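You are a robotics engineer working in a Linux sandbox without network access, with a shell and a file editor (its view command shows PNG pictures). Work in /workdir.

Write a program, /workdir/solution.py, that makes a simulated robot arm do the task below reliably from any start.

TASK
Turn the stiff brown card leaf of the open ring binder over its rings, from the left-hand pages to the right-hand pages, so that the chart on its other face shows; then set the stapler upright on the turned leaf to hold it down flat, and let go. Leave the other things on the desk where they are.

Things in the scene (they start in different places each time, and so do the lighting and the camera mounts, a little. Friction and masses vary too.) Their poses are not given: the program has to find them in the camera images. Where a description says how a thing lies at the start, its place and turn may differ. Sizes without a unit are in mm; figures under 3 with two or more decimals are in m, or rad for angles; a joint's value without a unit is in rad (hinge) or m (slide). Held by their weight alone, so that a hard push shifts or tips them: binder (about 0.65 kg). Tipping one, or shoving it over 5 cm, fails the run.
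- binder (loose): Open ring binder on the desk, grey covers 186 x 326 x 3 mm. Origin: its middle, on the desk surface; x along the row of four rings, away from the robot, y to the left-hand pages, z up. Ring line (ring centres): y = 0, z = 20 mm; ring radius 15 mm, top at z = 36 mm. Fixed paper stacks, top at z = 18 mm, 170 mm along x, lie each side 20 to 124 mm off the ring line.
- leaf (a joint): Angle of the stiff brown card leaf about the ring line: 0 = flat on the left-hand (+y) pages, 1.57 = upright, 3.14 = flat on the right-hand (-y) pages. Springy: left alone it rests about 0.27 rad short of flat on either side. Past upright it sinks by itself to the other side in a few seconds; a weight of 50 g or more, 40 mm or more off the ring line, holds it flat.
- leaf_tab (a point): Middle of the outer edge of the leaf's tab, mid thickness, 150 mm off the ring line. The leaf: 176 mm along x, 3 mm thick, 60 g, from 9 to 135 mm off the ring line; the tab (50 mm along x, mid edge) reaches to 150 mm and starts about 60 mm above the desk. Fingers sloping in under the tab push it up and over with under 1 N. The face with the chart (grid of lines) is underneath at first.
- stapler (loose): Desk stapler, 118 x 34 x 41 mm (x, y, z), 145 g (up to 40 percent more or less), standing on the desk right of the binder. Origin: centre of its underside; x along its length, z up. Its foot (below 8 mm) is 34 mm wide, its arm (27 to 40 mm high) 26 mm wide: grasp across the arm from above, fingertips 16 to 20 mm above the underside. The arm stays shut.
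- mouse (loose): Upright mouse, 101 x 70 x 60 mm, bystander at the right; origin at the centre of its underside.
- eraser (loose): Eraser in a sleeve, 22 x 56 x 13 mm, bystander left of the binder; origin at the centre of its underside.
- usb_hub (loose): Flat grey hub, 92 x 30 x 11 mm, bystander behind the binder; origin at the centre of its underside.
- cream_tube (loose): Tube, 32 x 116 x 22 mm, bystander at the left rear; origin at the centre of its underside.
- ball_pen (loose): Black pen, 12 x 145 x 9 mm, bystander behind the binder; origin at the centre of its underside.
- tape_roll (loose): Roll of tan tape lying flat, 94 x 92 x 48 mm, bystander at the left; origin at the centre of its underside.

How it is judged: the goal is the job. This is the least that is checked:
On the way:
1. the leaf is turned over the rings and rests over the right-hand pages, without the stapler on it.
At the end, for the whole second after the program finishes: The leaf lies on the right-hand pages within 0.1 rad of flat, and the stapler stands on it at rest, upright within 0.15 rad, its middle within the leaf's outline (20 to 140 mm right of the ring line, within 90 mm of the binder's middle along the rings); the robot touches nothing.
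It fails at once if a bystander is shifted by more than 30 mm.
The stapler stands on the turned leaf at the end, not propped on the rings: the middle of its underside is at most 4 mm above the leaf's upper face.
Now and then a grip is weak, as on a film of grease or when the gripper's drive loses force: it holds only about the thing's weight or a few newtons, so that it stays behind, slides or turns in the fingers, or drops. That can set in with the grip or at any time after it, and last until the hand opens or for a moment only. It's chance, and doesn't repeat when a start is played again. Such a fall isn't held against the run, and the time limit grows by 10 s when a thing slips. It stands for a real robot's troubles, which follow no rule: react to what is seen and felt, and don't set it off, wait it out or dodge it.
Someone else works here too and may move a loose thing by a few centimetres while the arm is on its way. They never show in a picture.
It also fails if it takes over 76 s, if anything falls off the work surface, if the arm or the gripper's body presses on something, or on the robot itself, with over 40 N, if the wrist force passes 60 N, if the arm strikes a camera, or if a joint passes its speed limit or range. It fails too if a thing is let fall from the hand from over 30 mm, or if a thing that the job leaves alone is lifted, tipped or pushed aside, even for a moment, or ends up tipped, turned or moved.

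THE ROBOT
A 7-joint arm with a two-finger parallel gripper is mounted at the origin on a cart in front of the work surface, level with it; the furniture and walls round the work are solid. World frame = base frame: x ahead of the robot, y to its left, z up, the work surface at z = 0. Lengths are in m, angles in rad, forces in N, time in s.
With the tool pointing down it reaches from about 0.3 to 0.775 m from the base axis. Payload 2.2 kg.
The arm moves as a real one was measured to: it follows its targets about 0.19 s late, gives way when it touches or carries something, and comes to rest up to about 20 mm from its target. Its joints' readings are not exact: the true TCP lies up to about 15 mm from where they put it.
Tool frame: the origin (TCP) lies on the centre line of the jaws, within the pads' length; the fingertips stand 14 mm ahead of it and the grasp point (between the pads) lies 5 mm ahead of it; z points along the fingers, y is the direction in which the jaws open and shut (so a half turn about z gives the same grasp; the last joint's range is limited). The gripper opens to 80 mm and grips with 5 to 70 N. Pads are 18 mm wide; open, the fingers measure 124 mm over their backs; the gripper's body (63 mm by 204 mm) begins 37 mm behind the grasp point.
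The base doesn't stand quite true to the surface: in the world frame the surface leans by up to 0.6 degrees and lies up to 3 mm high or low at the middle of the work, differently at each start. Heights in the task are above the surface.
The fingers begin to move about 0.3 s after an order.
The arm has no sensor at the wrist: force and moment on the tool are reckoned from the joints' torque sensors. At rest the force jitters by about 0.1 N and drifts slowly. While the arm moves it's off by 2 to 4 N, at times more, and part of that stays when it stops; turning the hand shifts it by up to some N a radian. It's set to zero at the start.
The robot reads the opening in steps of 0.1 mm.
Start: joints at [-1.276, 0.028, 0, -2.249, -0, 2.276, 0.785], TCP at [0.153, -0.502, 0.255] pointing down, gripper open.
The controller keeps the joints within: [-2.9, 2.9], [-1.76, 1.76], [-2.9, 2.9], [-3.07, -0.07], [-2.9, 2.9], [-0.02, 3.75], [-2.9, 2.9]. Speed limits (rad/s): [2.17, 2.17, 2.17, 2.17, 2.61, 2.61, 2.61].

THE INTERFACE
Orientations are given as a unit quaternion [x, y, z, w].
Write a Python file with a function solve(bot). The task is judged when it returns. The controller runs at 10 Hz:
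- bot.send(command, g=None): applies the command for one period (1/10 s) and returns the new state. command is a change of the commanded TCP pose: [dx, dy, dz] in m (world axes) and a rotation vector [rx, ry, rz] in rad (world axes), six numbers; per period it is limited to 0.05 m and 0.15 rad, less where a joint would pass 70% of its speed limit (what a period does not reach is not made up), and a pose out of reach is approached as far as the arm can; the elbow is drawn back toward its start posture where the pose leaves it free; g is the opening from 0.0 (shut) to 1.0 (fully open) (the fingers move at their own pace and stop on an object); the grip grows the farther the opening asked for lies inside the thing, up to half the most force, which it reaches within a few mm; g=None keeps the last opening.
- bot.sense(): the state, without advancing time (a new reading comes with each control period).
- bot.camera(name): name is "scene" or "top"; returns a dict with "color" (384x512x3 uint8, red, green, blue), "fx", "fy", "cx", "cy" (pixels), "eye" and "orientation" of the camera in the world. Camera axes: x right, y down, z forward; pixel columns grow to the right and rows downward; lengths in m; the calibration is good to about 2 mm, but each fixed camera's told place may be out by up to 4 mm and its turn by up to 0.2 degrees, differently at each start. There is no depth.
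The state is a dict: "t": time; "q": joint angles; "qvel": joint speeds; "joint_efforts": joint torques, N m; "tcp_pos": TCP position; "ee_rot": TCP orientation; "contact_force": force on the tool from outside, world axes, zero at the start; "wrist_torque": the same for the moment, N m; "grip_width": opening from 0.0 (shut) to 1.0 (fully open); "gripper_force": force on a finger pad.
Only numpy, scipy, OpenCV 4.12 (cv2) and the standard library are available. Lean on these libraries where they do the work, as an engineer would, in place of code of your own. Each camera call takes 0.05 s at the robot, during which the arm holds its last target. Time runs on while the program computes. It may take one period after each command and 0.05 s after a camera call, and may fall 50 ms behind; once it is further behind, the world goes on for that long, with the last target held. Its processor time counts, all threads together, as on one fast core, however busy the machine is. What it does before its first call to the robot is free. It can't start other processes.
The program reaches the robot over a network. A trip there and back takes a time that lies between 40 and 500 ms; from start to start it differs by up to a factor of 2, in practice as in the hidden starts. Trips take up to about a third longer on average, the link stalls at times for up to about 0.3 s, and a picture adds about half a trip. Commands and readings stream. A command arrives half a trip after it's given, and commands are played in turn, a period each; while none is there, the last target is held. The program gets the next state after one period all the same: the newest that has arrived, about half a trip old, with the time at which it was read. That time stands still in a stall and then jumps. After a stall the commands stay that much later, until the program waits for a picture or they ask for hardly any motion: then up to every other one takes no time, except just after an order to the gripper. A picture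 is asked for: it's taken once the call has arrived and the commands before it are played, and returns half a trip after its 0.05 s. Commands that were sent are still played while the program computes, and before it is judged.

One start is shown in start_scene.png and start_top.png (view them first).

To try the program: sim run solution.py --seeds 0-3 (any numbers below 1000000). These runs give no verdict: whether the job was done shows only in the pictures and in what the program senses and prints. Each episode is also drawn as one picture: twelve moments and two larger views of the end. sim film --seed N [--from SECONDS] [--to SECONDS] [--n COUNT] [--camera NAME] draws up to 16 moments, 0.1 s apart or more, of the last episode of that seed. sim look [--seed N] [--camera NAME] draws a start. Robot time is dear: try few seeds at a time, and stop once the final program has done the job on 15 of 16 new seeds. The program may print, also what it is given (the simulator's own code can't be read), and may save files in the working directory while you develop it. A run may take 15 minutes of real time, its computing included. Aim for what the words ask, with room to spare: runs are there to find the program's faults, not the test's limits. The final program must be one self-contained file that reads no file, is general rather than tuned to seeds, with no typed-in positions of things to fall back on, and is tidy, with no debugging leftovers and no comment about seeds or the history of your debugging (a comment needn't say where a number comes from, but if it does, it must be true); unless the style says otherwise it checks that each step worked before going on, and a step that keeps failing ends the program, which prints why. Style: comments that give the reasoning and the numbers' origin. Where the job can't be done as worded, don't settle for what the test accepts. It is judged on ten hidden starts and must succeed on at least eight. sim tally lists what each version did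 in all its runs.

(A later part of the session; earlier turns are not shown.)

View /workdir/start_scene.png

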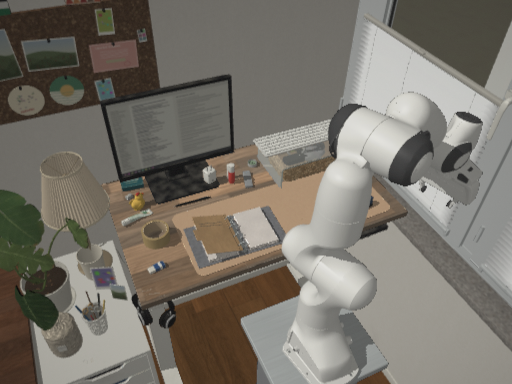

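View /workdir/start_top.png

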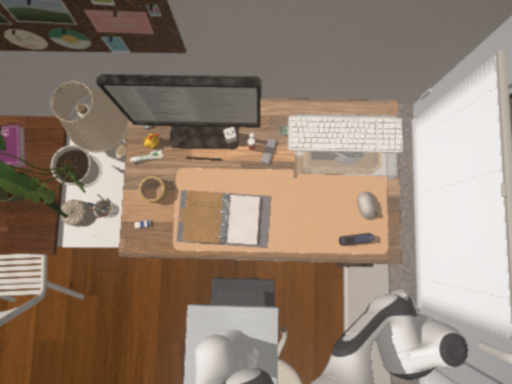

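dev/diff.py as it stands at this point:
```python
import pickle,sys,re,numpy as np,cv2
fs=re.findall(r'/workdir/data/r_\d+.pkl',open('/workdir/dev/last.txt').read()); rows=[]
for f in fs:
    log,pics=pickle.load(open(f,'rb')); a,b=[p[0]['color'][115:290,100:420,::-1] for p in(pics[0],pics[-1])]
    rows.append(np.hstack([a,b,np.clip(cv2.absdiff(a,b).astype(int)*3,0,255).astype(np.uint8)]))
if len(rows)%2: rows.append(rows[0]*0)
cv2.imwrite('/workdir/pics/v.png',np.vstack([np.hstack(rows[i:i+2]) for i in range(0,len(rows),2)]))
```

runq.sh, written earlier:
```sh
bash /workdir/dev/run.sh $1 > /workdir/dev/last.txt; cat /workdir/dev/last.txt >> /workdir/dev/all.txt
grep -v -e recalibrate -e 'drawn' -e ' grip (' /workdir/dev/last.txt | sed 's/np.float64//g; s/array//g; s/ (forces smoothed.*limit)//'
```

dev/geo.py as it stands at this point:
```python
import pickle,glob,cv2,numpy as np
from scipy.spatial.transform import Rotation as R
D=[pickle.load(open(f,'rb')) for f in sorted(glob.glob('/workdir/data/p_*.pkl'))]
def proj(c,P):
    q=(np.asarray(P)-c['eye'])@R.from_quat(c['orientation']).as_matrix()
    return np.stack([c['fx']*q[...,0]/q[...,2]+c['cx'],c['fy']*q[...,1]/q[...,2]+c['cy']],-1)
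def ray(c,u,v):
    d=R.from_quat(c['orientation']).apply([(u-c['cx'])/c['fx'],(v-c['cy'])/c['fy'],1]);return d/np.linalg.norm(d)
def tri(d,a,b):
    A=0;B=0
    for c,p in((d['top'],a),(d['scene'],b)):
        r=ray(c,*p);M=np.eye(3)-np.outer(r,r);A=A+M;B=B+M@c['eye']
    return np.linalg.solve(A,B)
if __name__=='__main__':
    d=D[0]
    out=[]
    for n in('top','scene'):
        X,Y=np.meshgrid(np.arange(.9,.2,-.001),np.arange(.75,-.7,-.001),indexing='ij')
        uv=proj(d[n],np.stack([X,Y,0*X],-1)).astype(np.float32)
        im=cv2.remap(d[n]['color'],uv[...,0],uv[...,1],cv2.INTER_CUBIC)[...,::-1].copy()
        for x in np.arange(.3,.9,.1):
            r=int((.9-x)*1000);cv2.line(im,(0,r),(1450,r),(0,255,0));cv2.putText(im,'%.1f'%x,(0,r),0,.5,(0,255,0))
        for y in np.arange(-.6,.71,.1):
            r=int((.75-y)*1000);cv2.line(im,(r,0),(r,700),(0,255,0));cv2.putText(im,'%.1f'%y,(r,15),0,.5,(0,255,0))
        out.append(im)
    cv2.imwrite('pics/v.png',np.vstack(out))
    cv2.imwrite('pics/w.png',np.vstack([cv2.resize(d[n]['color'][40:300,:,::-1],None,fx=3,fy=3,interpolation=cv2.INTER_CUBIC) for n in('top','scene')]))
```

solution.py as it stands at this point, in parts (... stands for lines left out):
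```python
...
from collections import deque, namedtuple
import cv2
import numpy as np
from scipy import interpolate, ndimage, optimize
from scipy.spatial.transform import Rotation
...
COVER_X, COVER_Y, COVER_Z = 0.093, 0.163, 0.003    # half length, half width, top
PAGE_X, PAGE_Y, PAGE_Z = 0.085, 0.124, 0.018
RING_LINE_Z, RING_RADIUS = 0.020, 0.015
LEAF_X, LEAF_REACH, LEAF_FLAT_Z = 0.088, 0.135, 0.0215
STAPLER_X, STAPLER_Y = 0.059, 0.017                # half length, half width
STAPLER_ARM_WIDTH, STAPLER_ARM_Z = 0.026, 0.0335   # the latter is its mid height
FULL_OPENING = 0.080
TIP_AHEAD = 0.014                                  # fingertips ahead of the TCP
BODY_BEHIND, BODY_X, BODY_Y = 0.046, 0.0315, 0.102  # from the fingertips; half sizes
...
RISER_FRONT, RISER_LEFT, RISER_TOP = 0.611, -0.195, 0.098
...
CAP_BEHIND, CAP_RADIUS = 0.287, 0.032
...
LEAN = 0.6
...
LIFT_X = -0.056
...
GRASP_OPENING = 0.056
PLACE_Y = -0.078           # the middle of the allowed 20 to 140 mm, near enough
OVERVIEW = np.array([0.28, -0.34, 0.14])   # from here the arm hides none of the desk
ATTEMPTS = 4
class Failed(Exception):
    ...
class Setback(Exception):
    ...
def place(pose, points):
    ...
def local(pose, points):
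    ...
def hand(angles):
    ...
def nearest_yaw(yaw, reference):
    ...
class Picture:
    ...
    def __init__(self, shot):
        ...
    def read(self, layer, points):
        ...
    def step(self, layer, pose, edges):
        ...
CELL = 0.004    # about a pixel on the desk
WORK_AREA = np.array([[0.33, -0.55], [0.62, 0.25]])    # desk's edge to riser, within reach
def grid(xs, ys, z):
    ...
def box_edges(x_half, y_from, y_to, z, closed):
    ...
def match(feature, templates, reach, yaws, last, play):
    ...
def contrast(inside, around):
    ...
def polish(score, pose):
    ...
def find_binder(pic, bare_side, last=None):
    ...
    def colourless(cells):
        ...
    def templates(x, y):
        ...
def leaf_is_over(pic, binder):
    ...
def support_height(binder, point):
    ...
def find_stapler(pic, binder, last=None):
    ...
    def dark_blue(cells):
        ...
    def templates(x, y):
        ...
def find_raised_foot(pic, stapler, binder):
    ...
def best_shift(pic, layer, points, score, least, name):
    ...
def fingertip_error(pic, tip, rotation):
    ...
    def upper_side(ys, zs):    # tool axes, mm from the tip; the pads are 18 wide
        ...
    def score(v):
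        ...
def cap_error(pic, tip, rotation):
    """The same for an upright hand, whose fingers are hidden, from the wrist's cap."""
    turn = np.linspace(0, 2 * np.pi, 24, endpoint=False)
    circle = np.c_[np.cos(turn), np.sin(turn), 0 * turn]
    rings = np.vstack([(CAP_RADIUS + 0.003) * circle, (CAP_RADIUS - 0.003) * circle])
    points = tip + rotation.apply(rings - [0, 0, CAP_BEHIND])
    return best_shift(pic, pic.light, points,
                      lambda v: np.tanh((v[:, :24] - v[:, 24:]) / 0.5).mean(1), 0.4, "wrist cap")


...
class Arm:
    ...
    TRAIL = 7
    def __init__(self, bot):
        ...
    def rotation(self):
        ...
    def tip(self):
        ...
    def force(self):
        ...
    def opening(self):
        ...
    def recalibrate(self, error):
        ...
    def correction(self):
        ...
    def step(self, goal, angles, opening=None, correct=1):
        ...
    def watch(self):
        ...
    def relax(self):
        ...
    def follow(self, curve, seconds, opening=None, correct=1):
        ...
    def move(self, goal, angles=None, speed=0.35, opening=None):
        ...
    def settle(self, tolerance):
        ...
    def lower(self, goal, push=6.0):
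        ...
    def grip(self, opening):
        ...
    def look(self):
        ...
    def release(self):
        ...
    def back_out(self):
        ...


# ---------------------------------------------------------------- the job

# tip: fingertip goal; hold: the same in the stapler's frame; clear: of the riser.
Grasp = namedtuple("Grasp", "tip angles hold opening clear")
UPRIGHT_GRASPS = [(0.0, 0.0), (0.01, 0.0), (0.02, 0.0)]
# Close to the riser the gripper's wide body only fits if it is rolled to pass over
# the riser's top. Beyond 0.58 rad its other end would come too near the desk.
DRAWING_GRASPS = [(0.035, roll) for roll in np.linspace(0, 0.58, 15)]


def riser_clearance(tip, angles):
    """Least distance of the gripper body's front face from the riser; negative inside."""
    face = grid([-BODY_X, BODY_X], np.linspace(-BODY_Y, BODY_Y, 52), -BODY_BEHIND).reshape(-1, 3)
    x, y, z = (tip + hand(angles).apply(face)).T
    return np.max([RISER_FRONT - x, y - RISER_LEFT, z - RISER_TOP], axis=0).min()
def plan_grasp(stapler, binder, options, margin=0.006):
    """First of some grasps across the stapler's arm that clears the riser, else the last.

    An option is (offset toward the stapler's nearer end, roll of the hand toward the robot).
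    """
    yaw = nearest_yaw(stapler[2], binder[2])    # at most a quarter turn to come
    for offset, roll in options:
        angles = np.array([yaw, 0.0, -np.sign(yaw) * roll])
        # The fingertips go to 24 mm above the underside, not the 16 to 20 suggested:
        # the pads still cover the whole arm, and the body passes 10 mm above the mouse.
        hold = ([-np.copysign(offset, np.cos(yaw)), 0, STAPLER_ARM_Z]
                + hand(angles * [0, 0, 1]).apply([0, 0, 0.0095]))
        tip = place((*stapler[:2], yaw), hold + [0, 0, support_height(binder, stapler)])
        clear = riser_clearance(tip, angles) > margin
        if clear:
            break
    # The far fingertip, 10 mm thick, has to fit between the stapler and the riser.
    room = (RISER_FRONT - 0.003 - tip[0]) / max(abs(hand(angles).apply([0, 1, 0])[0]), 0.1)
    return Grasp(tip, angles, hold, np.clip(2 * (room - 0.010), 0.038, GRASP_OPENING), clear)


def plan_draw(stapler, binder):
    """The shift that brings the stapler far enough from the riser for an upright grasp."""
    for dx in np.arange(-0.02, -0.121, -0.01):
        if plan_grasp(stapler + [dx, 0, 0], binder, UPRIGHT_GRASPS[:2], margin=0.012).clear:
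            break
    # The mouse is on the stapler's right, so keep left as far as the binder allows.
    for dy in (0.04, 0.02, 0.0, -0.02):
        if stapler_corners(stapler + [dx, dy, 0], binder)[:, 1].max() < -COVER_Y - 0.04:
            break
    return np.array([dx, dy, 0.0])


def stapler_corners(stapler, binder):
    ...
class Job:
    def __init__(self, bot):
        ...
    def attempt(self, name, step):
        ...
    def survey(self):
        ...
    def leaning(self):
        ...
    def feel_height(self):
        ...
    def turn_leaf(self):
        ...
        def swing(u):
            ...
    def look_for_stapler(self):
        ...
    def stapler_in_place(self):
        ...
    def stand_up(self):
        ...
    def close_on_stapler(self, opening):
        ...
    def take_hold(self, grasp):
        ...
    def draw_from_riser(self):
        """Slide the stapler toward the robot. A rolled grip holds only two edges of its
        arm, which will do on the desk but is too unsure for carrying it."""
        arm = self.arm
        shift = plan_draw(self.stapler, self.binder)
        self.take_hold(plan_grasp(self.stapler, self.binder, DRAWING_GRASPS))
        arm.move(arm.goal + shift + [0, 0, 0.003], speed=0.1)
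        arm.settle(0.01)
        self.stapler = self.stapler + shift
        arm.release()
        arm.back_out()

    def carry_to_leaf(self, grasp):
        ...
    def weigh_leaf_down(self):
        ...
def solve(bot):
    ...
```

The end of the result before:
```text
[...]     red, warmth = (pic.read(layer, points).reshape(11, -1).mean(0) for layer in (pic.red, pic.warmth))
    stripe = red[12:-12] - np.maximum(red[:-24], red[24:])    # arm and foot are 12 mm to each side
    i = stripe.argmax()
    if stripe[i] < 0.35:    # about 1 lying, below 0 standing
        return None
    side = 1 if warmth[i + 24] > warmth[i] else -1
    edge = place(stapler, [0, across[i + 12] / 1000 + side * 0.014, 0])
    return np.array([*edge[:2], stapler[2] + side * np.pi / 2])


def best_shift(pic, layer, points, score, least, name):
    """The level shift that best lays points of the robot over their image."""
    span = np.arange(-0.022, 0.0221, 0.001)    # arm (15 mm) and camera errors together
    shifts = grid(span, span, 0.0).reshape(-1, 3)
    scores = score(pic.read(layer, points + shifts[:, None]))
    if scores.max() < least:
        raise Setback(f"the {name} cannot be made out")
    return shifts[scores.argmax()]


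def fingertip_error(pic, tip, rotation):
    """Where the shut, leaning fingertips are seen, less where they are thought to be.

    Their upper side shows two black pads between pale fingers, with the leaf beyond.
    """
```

```bash
cd /workdir; grep -o '/workdir/data/r_[0-9]*.pkl' dev/all.txt | tail -2 > dev/last.txt; python3 dev/diff.py; cat > dev/mouse.py <<'E'
import pickle,sys
sys.path.insert(0,'/workdir')
from solution import *
import solution as S
L=pickle.load(open('/workdir/data/looks.pk','rb')); rng=np.random.default_rng(0)
lw=[];pw=[];out=[];ims=[]
for s in sorted(L):
    pic=Picture(L[s]); b=find_binder(pic,-1); st=find_stapler(pic,b)
    strip=grid(np.linspace(-0.07,0.07,15),np.linspace(-0.105,-0.115,3),0.05).reshape(-1,3)
    pw.append(np.median(pic.read(pic.warmth,place(b,strip)))); lw.append(np.median(pic.read(pic.warmth,place(b,strip*[1,-1,1]))))
    def T(x,y):
        r=np.hypot(x/.05,y/.035); return [contrast(r<.9,(r>1.1)&(r<1.35))]
    def F(c):
        w=np.clip(pic.read(pic.warmth,c+[0,0,.03]),.03,.2); l=local(st,c.reshape(-1,3)).reshape(c.shape); w[(abs(l[...,0])<.068)&(abs(l[...,1])<.026)]=np.median(w); return -w
    sc,m=match(F,[None] and T,.072,np.arange(-.8,.8,.1),np.array([.49,-.49,0]),.075)
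    def clearance(st):
        g=plan_grasp(st,b,UPRIGHT_GRASPS); tips=[g.tip]
        if not g.clear: g=plan_grasp(st,b,DRAWING_GRASPS); d=plan_draw(st,b); tips=[g.tip+d*u for u in(0,.3,.6,1)]
        P=np.vstack([grid(np.linspace(-BODY_X,BODY_X,7),np.linspace(-BODY_Y,BODY_Y,30),-BODY_BEHIND).reshape(-1,3)]+[[[x,k*(g.opening/2+.01+.012*h/.046),-h]] for x in(-.009,.009) for k in(-1,1) for h in np.linspace(0,.046,8)])
        W=local(m,np.vstack([t+hand(g.angles).apply(P) for t in tips]))
        a,e=np.meshgrid(np.linspace(0,6.28,40),np.linspace(0,1.57,12)); M=np.stack([.05*np.cos(a)*np.cos(e)**.7,.035*np.sin(a)*np.cos(e)**.7,.06*np.sin(e)**.7],-1).reshape(-1,3)
        from scipy.spatial import cKDTree
        return cKDTree(M).query(W)[0].min()*1e3,len(tips)>1
    c,dr=clearance(st); out.append((round(c,1),s,dr,*m.round(2)))
print('page warmth max',max(pw),'leaf min',min(lw)); print('draw share',np.mean([o[2] for o in out]))
for o in sorted(out)[:8]: print(*o)
print('draw:'); [print(*o) for o in sorted(o for o in out if o[2])[:5]]
E
python3 dev/mouse.py
```

View /workdir/pics/v.png

```text
page warmth max 0.06645664 leaf min 0.17369327
draw share 0.1625
1.3 149 True 0.42 -0.48 0.3
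10.1 29 False 0.51 -0.49 0.6
10.2 120 False 0.52 -0.47 -0.2
10.3 66 False 0.51 -0.51 -0.1
10.3 143 False 0.52 -0.47 -0.1
10.4 47 False 0.46 -0.5 -0.1
10.4 130 False 0.42 -0.49 -0.7
10.4 147 False 0.53 -0.49 -0.4
draw:
1.3 149 True 0.42 -0.48 0.3
29.2 71 True 0.49 -0.51 -0.4
29.9 94 True 0.5 -0.51 -0.1
40.0 95 True 0.42 -0.51 -0.4
41.2 103 True 0.46 -0.52 -0.2
```

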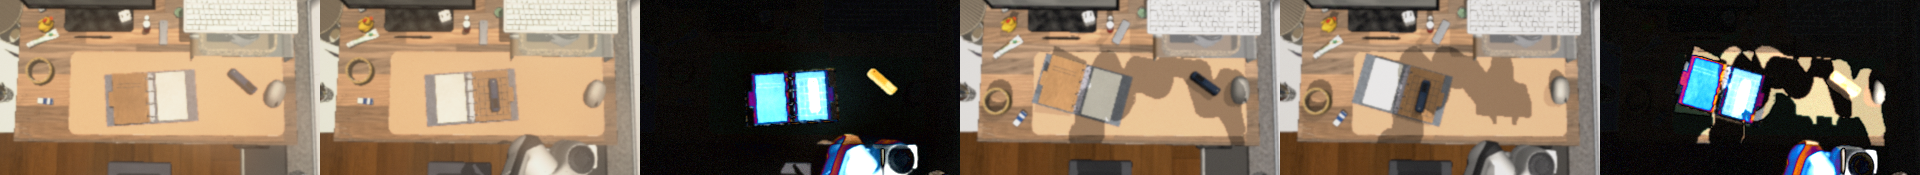

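```bash
cd /workdir; sed -i 's/^DRAWING_GRASPS = \[(0.035, roll)/DRAWING_GRASPS = [(0.035, roll)/' solution.py; python3 - <<'E'
import pickle,sys
from solution import *
L=pickle.load(open('/workdir/data/looks.pk','rb'))
pic=Picture(L[149]); b=find_binder(pic,-1); st=find_stapler(pic,b); print(st,plan_draw(st,b))
for o in(.035,.045): print(plan_grasp(st,b,[(o,r) for r in np.linspace(0,.58,15)]))
E
```

```text
[ 0.52153966 -0.40896359  1.44614031] [-0.03  0.04  0.  ]
Grasp(tip=array([ 0.52062178, -0.44412228,  0.02465274]), angles=array([ 1.44614031,  0.        , -0.37285714]), hold=array([-0.035     , -0.00346064,  0.02465274]), opening=np.float64(0.056), clear=np.True_)
Grasp(tip=array([ 0.51901192, -0.45399876,  0.024517  ]), angles=array([ 1.44614031,  0.        , -0.33142857]), hold=array([-0.045     , -0.00309124,  0.024517  ]), opening=np.float64(0.056), clear=np.True_)
```

```bash
cd /workdir; python3 - <<'E'
s=open('solution.py').read()
def rep(a,b):
    global s
    assert s.count(a)==1,a
    s=s.replace(a,b)
rep('''# Close to the riser the gripper's wide body only fits if it is rolled to pass over
# the riser's top. Beyond 0.58 rad its other end would come too near the desk.
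DRAWING_GRASPS = [(0.035, roll) for roll in np.linspace(0, 0.58, 15)]
''','')
rep('[-np.copysign(offset, np.cos(yaw)), 0,','[-offset * np.sign(np.cos(yaw)), 0,')
rep('''def plan_draw(''','''def drawing_grasps(stapler, binder):
    """Grasp options for a stapler so close to the riser that no upright one fits.

    The gripper's wide body has to be rolled to pass over the riser's top; beyond
    0.58 rad its other end would come too near the desk. The stapler's nearer end needs
    least roll, but if it gains little and points at the mouse, the other is tried first.
    """
    nearer_end_is_right = np.sin(2 * stapler[2]) > 0
    far_from_binder = stapler_corners(stapler, binder)[:, 1].max() < -COVER_Y - 0.08
    offsets = [0.035]
    if nearer_end_is_right and far_from_binder and abs(np.cos(stapler[2])) < 0.3:
        offsets.insert(0, -0.035)
    return [(offset, roll) for offset in offsets for roll in np.linspace(0, 0.58, 15)]


def plan_draw(''')
rep('''        self.take_hold(plan_grasp(self.stapler, self.binder, DRAWING_GRASPS))''','''        self.take_hold(plan_grasp(self.stapler, self.binder, drawing_grasps(self.stapler, self.binder)))''')
rep('.mean(1), 0.4, "wrist cap")','.mean(1), 0.3, "wrist cap")')
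open('solution.py','w').write(s)
E
sed -i 's/DRAWING_GRASPS/drawing_grasps(st,b)/' dev/mouse.py; python3 dev/mouse.py | tail -6; bash dev/runq.sh 149 | grep -v -e raised -e find_b -e score; python3 dev/diff.py; python3 -m pyflakes solution.py 2>&1 | head -3; awk 'length>110' solution.py
```

View /workdir/pics/v.png

```text
draw:
29.2 71 True 0.49 -0.51 -0.4
29.9 94 True 0.5 -0.51 -0.1
40.0 95 True 0.42 -0.51 -0.4
41.2 103 True 0.46 -0.52 -0.2
49.3 149 True 0.42 -0.48 0.3
seed 149: ran (40.13 s, 0.12 s of it while the program computed)
  peaks: {'wrist_N': 14.36, 'joint_speed': 0.51}; upsets: ['stapler was moved 23 mm at 18.9 s']
  printed:
      [8.4] lower (True, ([469.1, -88.4,  22.6]), ([ 0.6, -0.8, 36.6]))
      [11.1] find_stapler [ 0.519 -0.409  1.443]
      [20.9] find_stapler [ 0.496 -0.403  1.472]
      [26.6] lower (False, ([ 495.8, -402.7,   25.2]), ([0.1, 0.1, 1.2]))
      [27.8] take_hold Grasp(tip=([ 0.496, -0.403,  0.024]), angles=([ 1.472,  0.   , -0.   ]), hold=([ 0.   , -0.   ,  0.024]), opening=(0.056), clear=np.True_)
      [34.2] lower (True, ([511.6, -87.6,  47.5]), ([ 0.6, -0.9, 22. ]))
      [38.7] find_stapler [ 0.505 -0.087  0.131]
    Done: the leaf is turned and the stapler stands on it.
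    /workdir/data/r_225399007.pkl
    grip changes [(27.6, 35, 25.6)]
1 run
```

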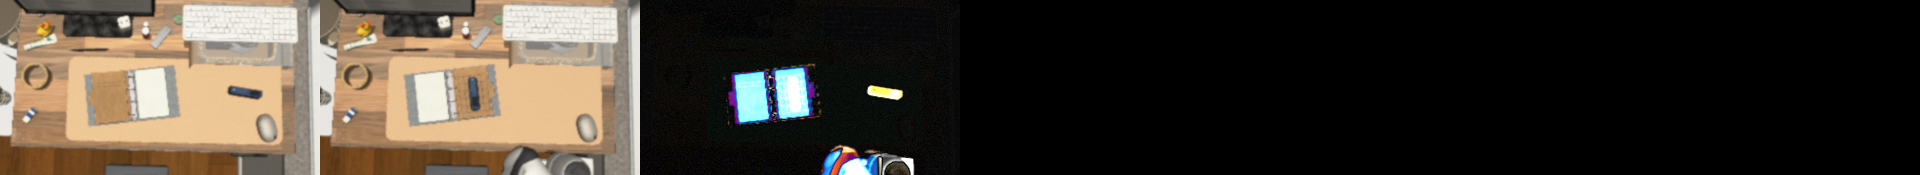

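```bash
cd /workdir; sim run solution.py --seeds 1000-1007 | sed 's/ (forces smoothed.*limit)//' | tee dev/final.txt
```

```text
seed 1000: ran (36.97 s, 0.14 s of it while the program computed)
  peaks: {'wrist_N': 9.89, 'joint_speed': 0.35}; upsets: ['stapler was moved 30 mm at 1.7 s']
  printed:
    Done: the leaf is turned and the stapler stands on it.
seed 1001: ran (40.33 s, 0.14 s of it while the program computed)
  peaks: {'wrist_N': 13.76, 'joint_speed': 0.52}; upsets: ['stapler was moved 31 mm at 20.0 s']
  printed:
    Done: the leaf is turned and the stapler stands on it.
seed 1002: ran (41.98 s, 0.12 s of it while the program computed)
  peaks: {'wrist_N': 16.52, 'joint_speed': 0.34}
  printed:
    Done: the leaf is turned and the stapler stands on it.
seed 1003: ran (38.16 s, 0.05 s of it while the program computed)
  peaks: {'wrist_N': 14.2, 'joint_speed': 0.54}; upsets: ['stapler was moved 34 mm at 2.0 s']
  printed:
    Done: the leaf is turned and the stapler stands on it.
seed 1004: ran (42.84 s, 0.21 s of it while the program computed)
  peaks: {'wrist_N': 14.67, 'joint_speed': 0.44}; upsets: ['stapler was moved 32 mm at 2.1 s']
  printed:
    Done: the leaf is turned and the stapler stands on it.
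seed 1005: ran (39.21 s, 0.15 s of it while the program computed)
  peaks: {'wrist_N': 9.45, 'joint_speed': 0.45}
  printed:
    Done: the leaf is turned and the stapler stands on it.
seed 1006: ran (36.79 s, 0.05 s of it while the program computed)
  peaks: {'wrist_N': 10.63, 'joint_speed': 0.34}; upsets: ['stapler was moved 27 mm at 6.4 s']
  printed:
    Done: the leaf is turned and the stapler stands on it.
seed 1007: ran (39.52 s, 0.12 s of it while the program computed)
  peaks: {'wrist_N': 15.35, 'joint_speed': 0.36}; upsets: ['stapler was moved 19 mm at 18.5 s']
  printed:
    Done: the leaf is turned and the stapler stands on it.
seed 1000 drawn, picture: /workdir/pics/film_61_1000.png
seed 1001 drawn, picture: /workdir/pics/film_61_1001.png
seed 1002 drawn, picture: /workdir/pics/film_61_1002.png
seed 1003 drawn, picture: /workdir/pics/film_61_1003.png
seed 1004 drawn, picture: /workdir/pics/film_61_1004.png
seed 1005 drawn, picture: /workdir/pics/film_61_1005.png
seed 1006 drawn, picture: /workdir/pics/film_61_1006.png
seed 1007 drawn, picture: /workdir/pics/film_61_1007.png
8 run
```

```bash
cd /workdir; sim run solution.py --seeds 1008-1015 | sed 's/ (forces smoothed.*limit)//' | grep -v drawn | tee -a dev/final.txt
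python3 - <<'E'
import cv2,glob,numpy as np,subprocess,os
a=[];b=[]
for s in range(1000,1016):
    im=cv2.imread(glob.glob(f'pics/film_*_{s}.png')[0]); end=im[675:,:600]
    p=subprocess.run(f'sim look --seed {s} --camera top',shell=True,capture_output=True,text=True).stdout.split()[-1]
    st=cv2.resize(cv2.imread(p),(600,450)); os.remove(p)
    t=np.vstack([st[150:330,115:495],end[150:330,115:495]]); cv2.putText(t,str(s),(2,14),0,.5,(0,0,255),2); a.append(t)
    b.append(cv2.resize(im[675+180:675+340,600+170:600+410],None,fx=2,fy=2,interpolation=cv2.INTER_CUBIC))
cv2.imwrite('pics/v.png',np.vstack([np.hstack(a[i:i+4]) for i in range(0,16,4)]))
cv2.imwrite('pics/w.png',np.vstack([np.hstack(b[i:i+4]) for i in range(0,16,4)]))
E
sim tally | tail -30
```

View /workdir/pics/v.png

View /workdir/pics/w.png

```text
seed 1008: ran (57.01 s, 0.23 s of it while the program computed)
  peaks: {'wrist_N': 14.68, 'joint_speed': 0.63}; upsets: ['stapler was moved 19 mm at 2.8 s']
  printed:
    Done: the leaf is turned and the stapler stands on it.
seed 1009: ran (37.23 s, 0.18 s of it while the program computed)
  peaks: {'wrist_N': 12.0, 'joint_speed': 0.42}; upsets: ['stapler was moved 32 mm at 6.2 s']
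  printed:
    Done: the leaf is turned and the stapler stands on it.
seed 1010: ran (40.68 s, 0.12 s of it while the program computed)
  peaks: {'wrist_N': 10.45, 'joint_speed': 0.43}
  printed:
    Done: the leaf is turned and the stapler stands on it.
seed 1011: ran (41.28 s, 0.16 s of it while the program computed)
  peaks: {'wrist_N': 16.18, 'joint_speed': 0.42}; upsets: ['stapler was moved 32 mm at 2.2 s']
  printed:
    Done: the leaf is turned and the stapler stands on it.
seed 1012: ran (39.23 s, 0.18 s of it while the program computed)
  peaks: {'wrist_N': 12.51, 'joint_speed': 0.25}
  printed:
    Done: the leaf is turned and the stapler stands on it.
seed 1013: ran (54.42 s, 0.23 s of it while the program computed)
  peaks: {'wrist_N': 13.72, 'joint_speed': 0.41}; upsets: ['stapler was moved 30 mm at 6.6 s']
  printed:
    Done: the leaf is turned and the stapler stands on it.
seed 1014: ran (43.47 s, 0.12 s of it while the program computed)
  peaks: {'wrist_N': 17.34, 'joint_speed': 0.45}
  printed:
    Done: the leaf is turned and the stapler stands on it.
seed 1015: ran (40.18 s, 0.11 s of it while the program computed)
  peaks: {'wrist_N': 15.27, 'joint_speed': 0.46}; upsets: ['stapler was moved 29 mm at 19.6 s']
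  printed:
    Done: the leaf is turned and the stapler stands on it.
8 run
versions 1-12: 36 runs
version 13, dev/rec_drop.py: 1 runs, on seeds 11; peak wrist force 13 N, highest fall 44 mm, largest shift of a thing to be left alone 0 mm
version 14, dev/rec_drop.py: 1 runs, on seeds 11; peak wrist force 13 N, highest fall 31 mm, largest shift of a thing to be left alone 0 mm
version 15, dev/rec_drop.py: 1 runs, on seeds 9; peak wrist force 11 N, highest fall 54 mm, largest shift of a thing to be left alone 0 mm
version 16, dev/rec_drop.py: 1 runs, on seeds 11; peak wrist force 13 N, highest fall 31 mm, largest shift of a thing to be left alone 0 mm
version 17, dev/rec_drop.py: 1 runs, on seeds 11; peak wrist force 13 N, highest fall 44 mm, largest shift of a thing to be left alone 0 mm
version 18, dev/rec_drop.py: 1 runs, on seeds 11; peak wrist force 13 N, highest fall 26 mm, largest shift of a thing to be left alone 0 mm
version 19, dev/rec_drop.py: 1 runs, on seeds 11; peak wrist force 13 N, highest fall 53 mm, largest shift of a thing to be left alone 0 mm
version 20, dev/rec_drop.py: 1 runs, on seeds 9; peak wrist force 9 N, highest fall 55 mm, largest shift of a thing to be left alone 0 mm
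version 21, dev/rec.py: 6 runs, on seeds 200-205; peak wrist force 15 N, highest fall 0 mm, largest shift of a thing to be left alone 0 mm
version 22, dev/rec.py: 2 runs, on seeds 71,94; peak wrist force 14 N, highest fall 0 mm, largest shift of a thing to be left alone 0 mm
version 23, dev/rec.py: 1 runs, on seeds 149; peak wrist force 14 N, highest fall 0 mm, largest shift of a thing to be left alone 0 mm
version 24, solution.py as it stands: 16 runs, on seeds 1000-1015; peak wrist force 17 N, highest fall 2 mm, largest shift of a thing to be left alone 0 mm
```

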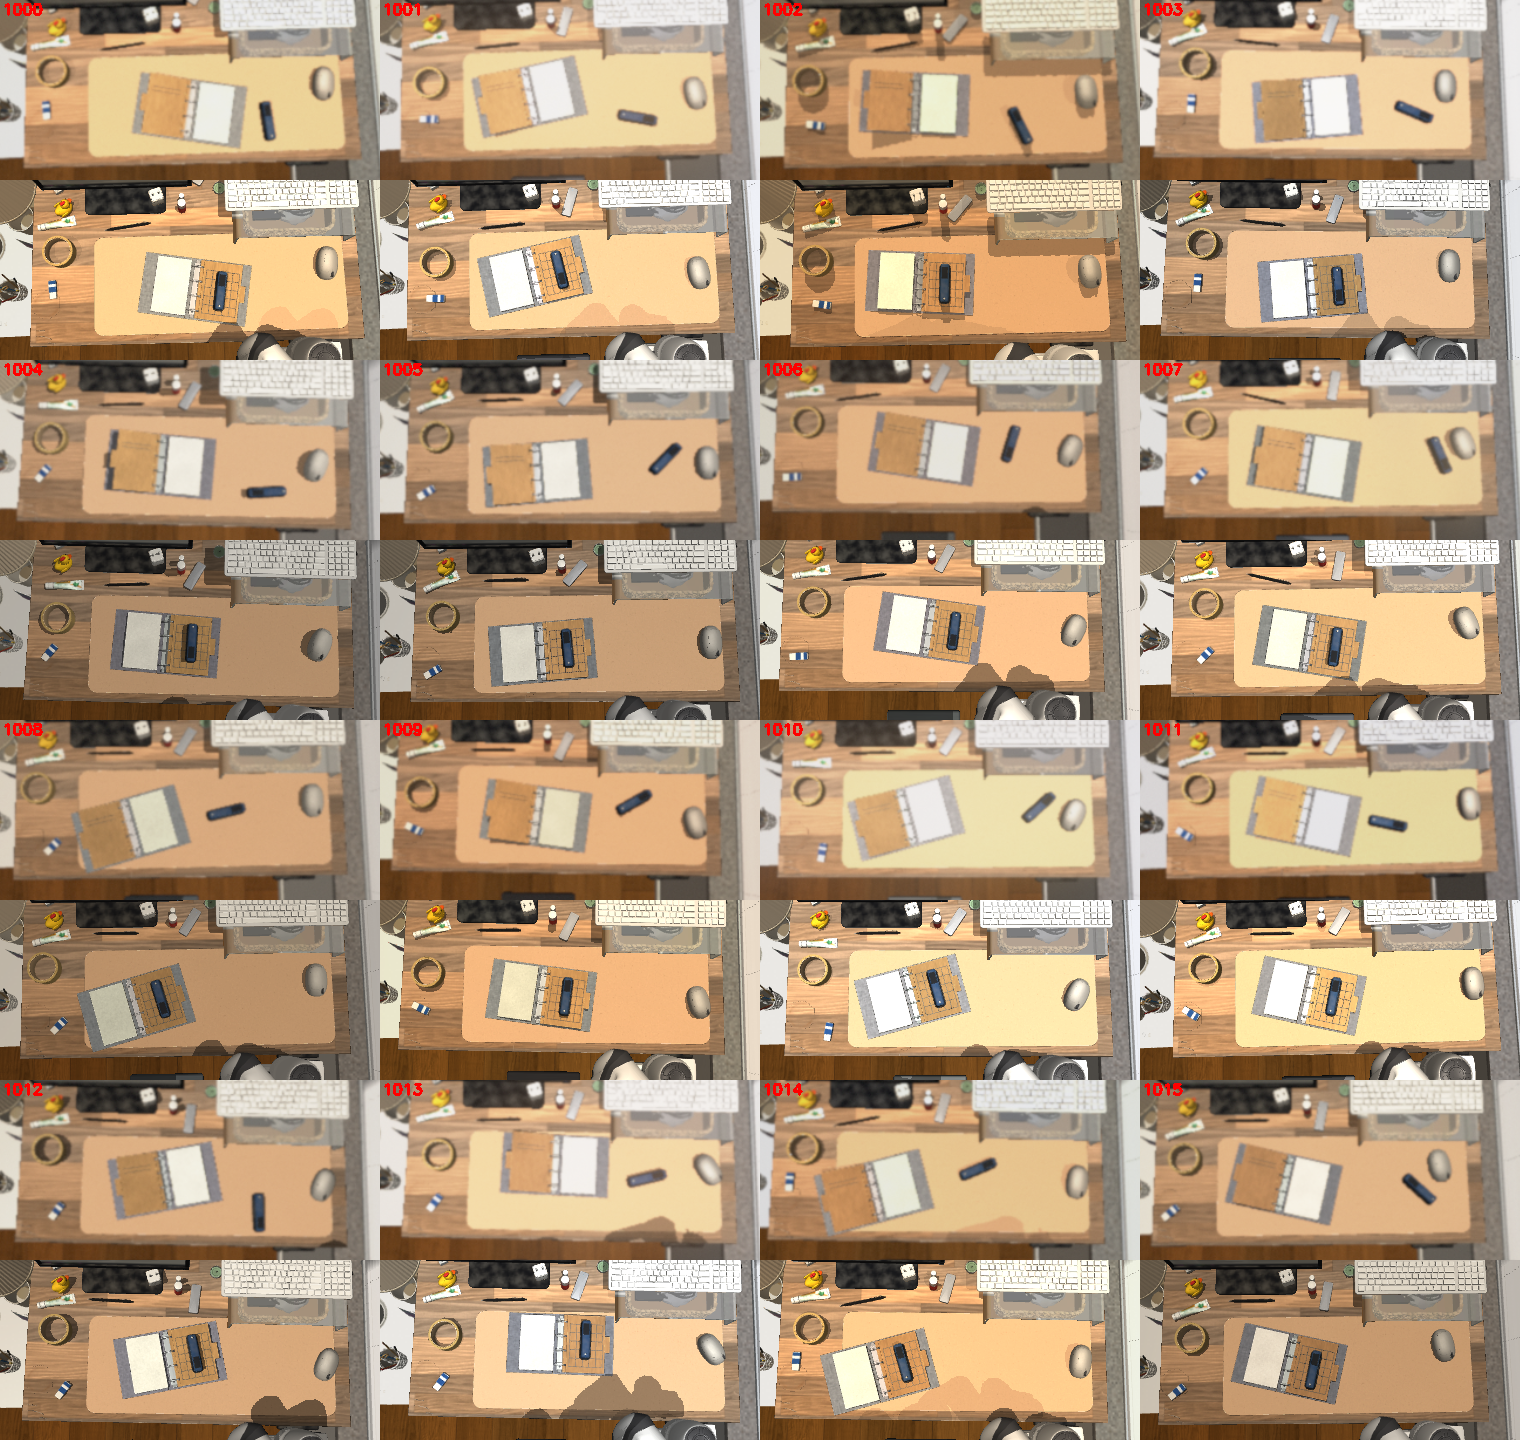

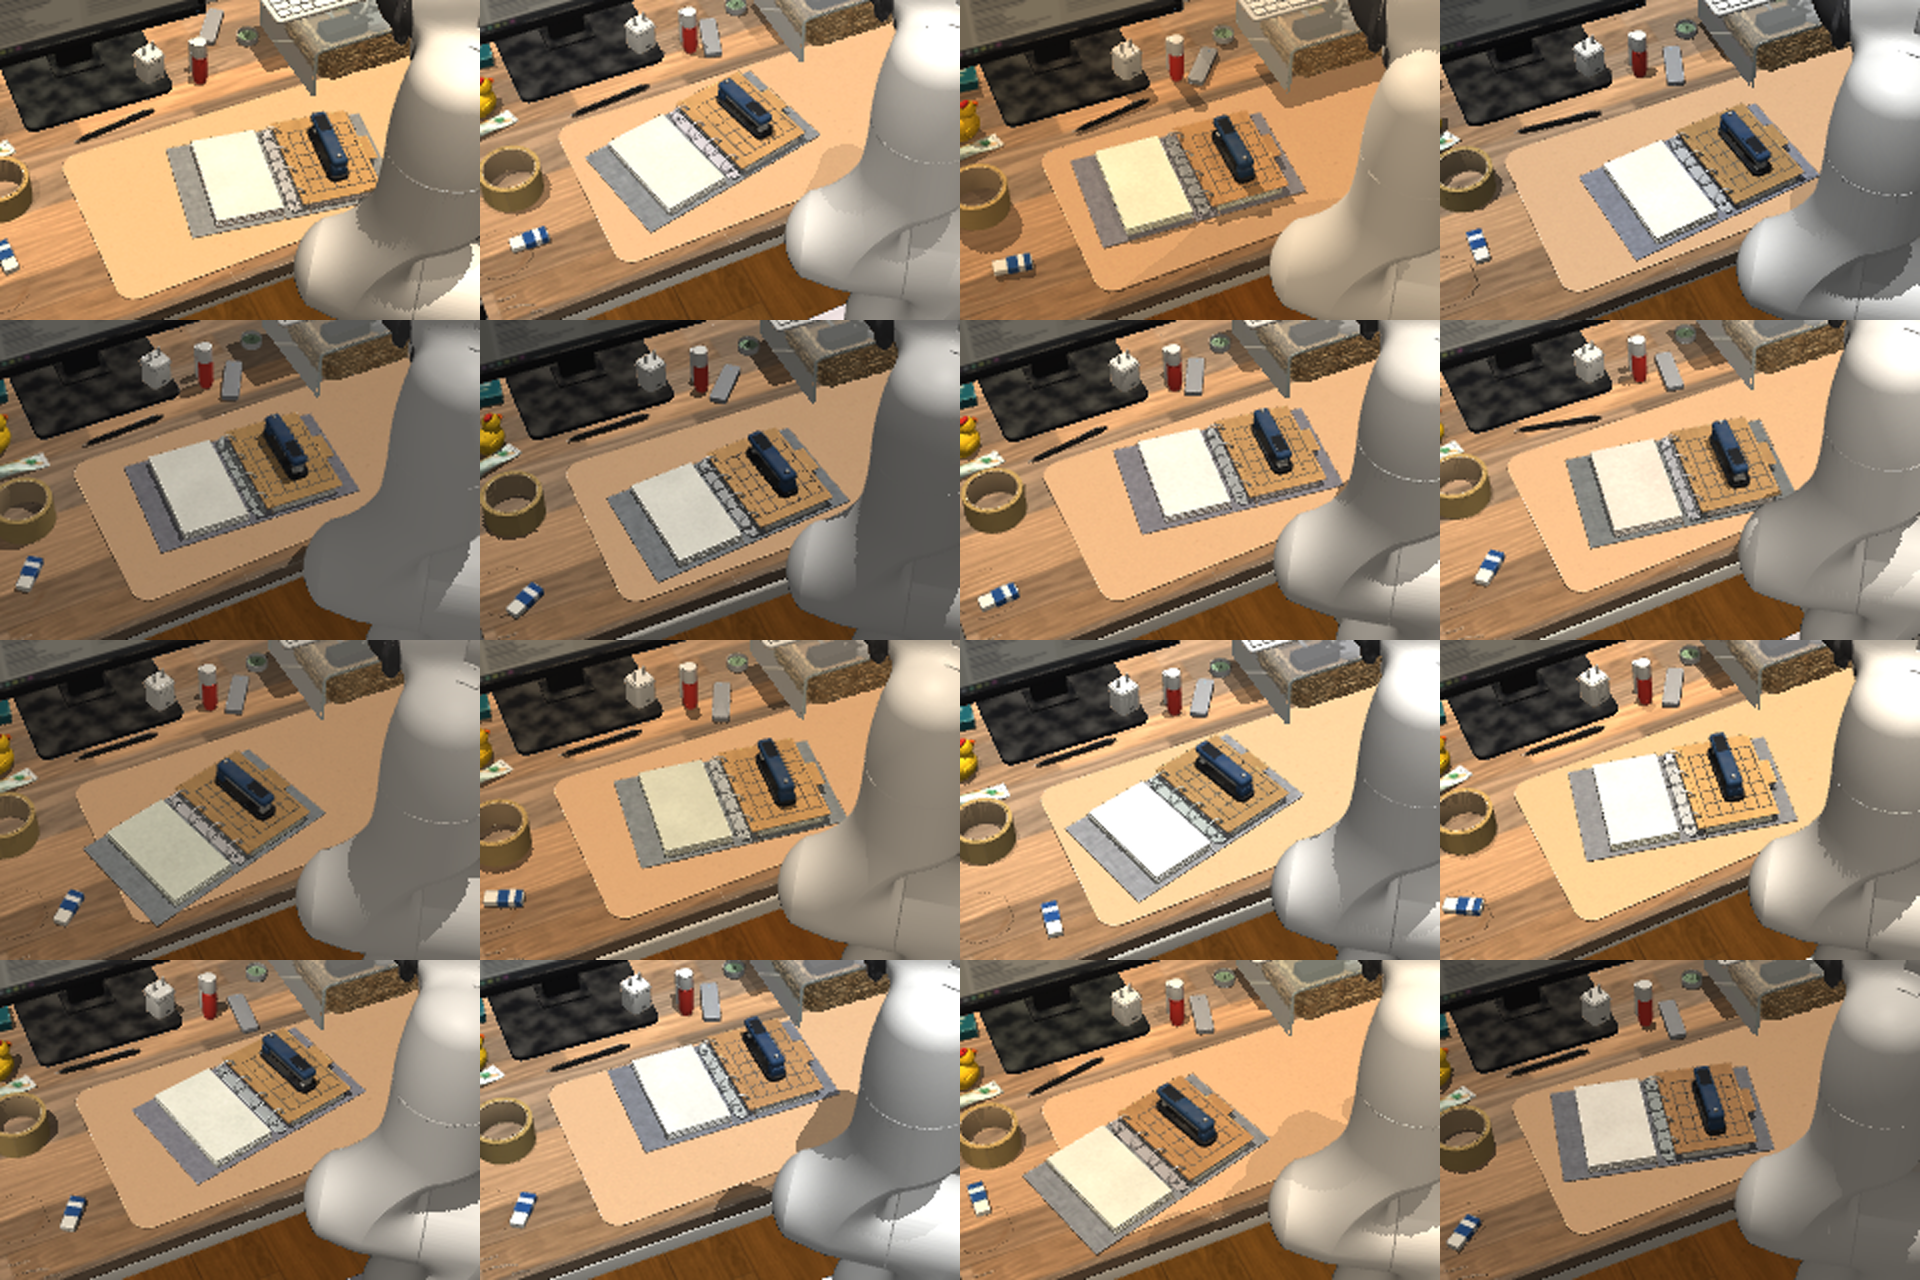

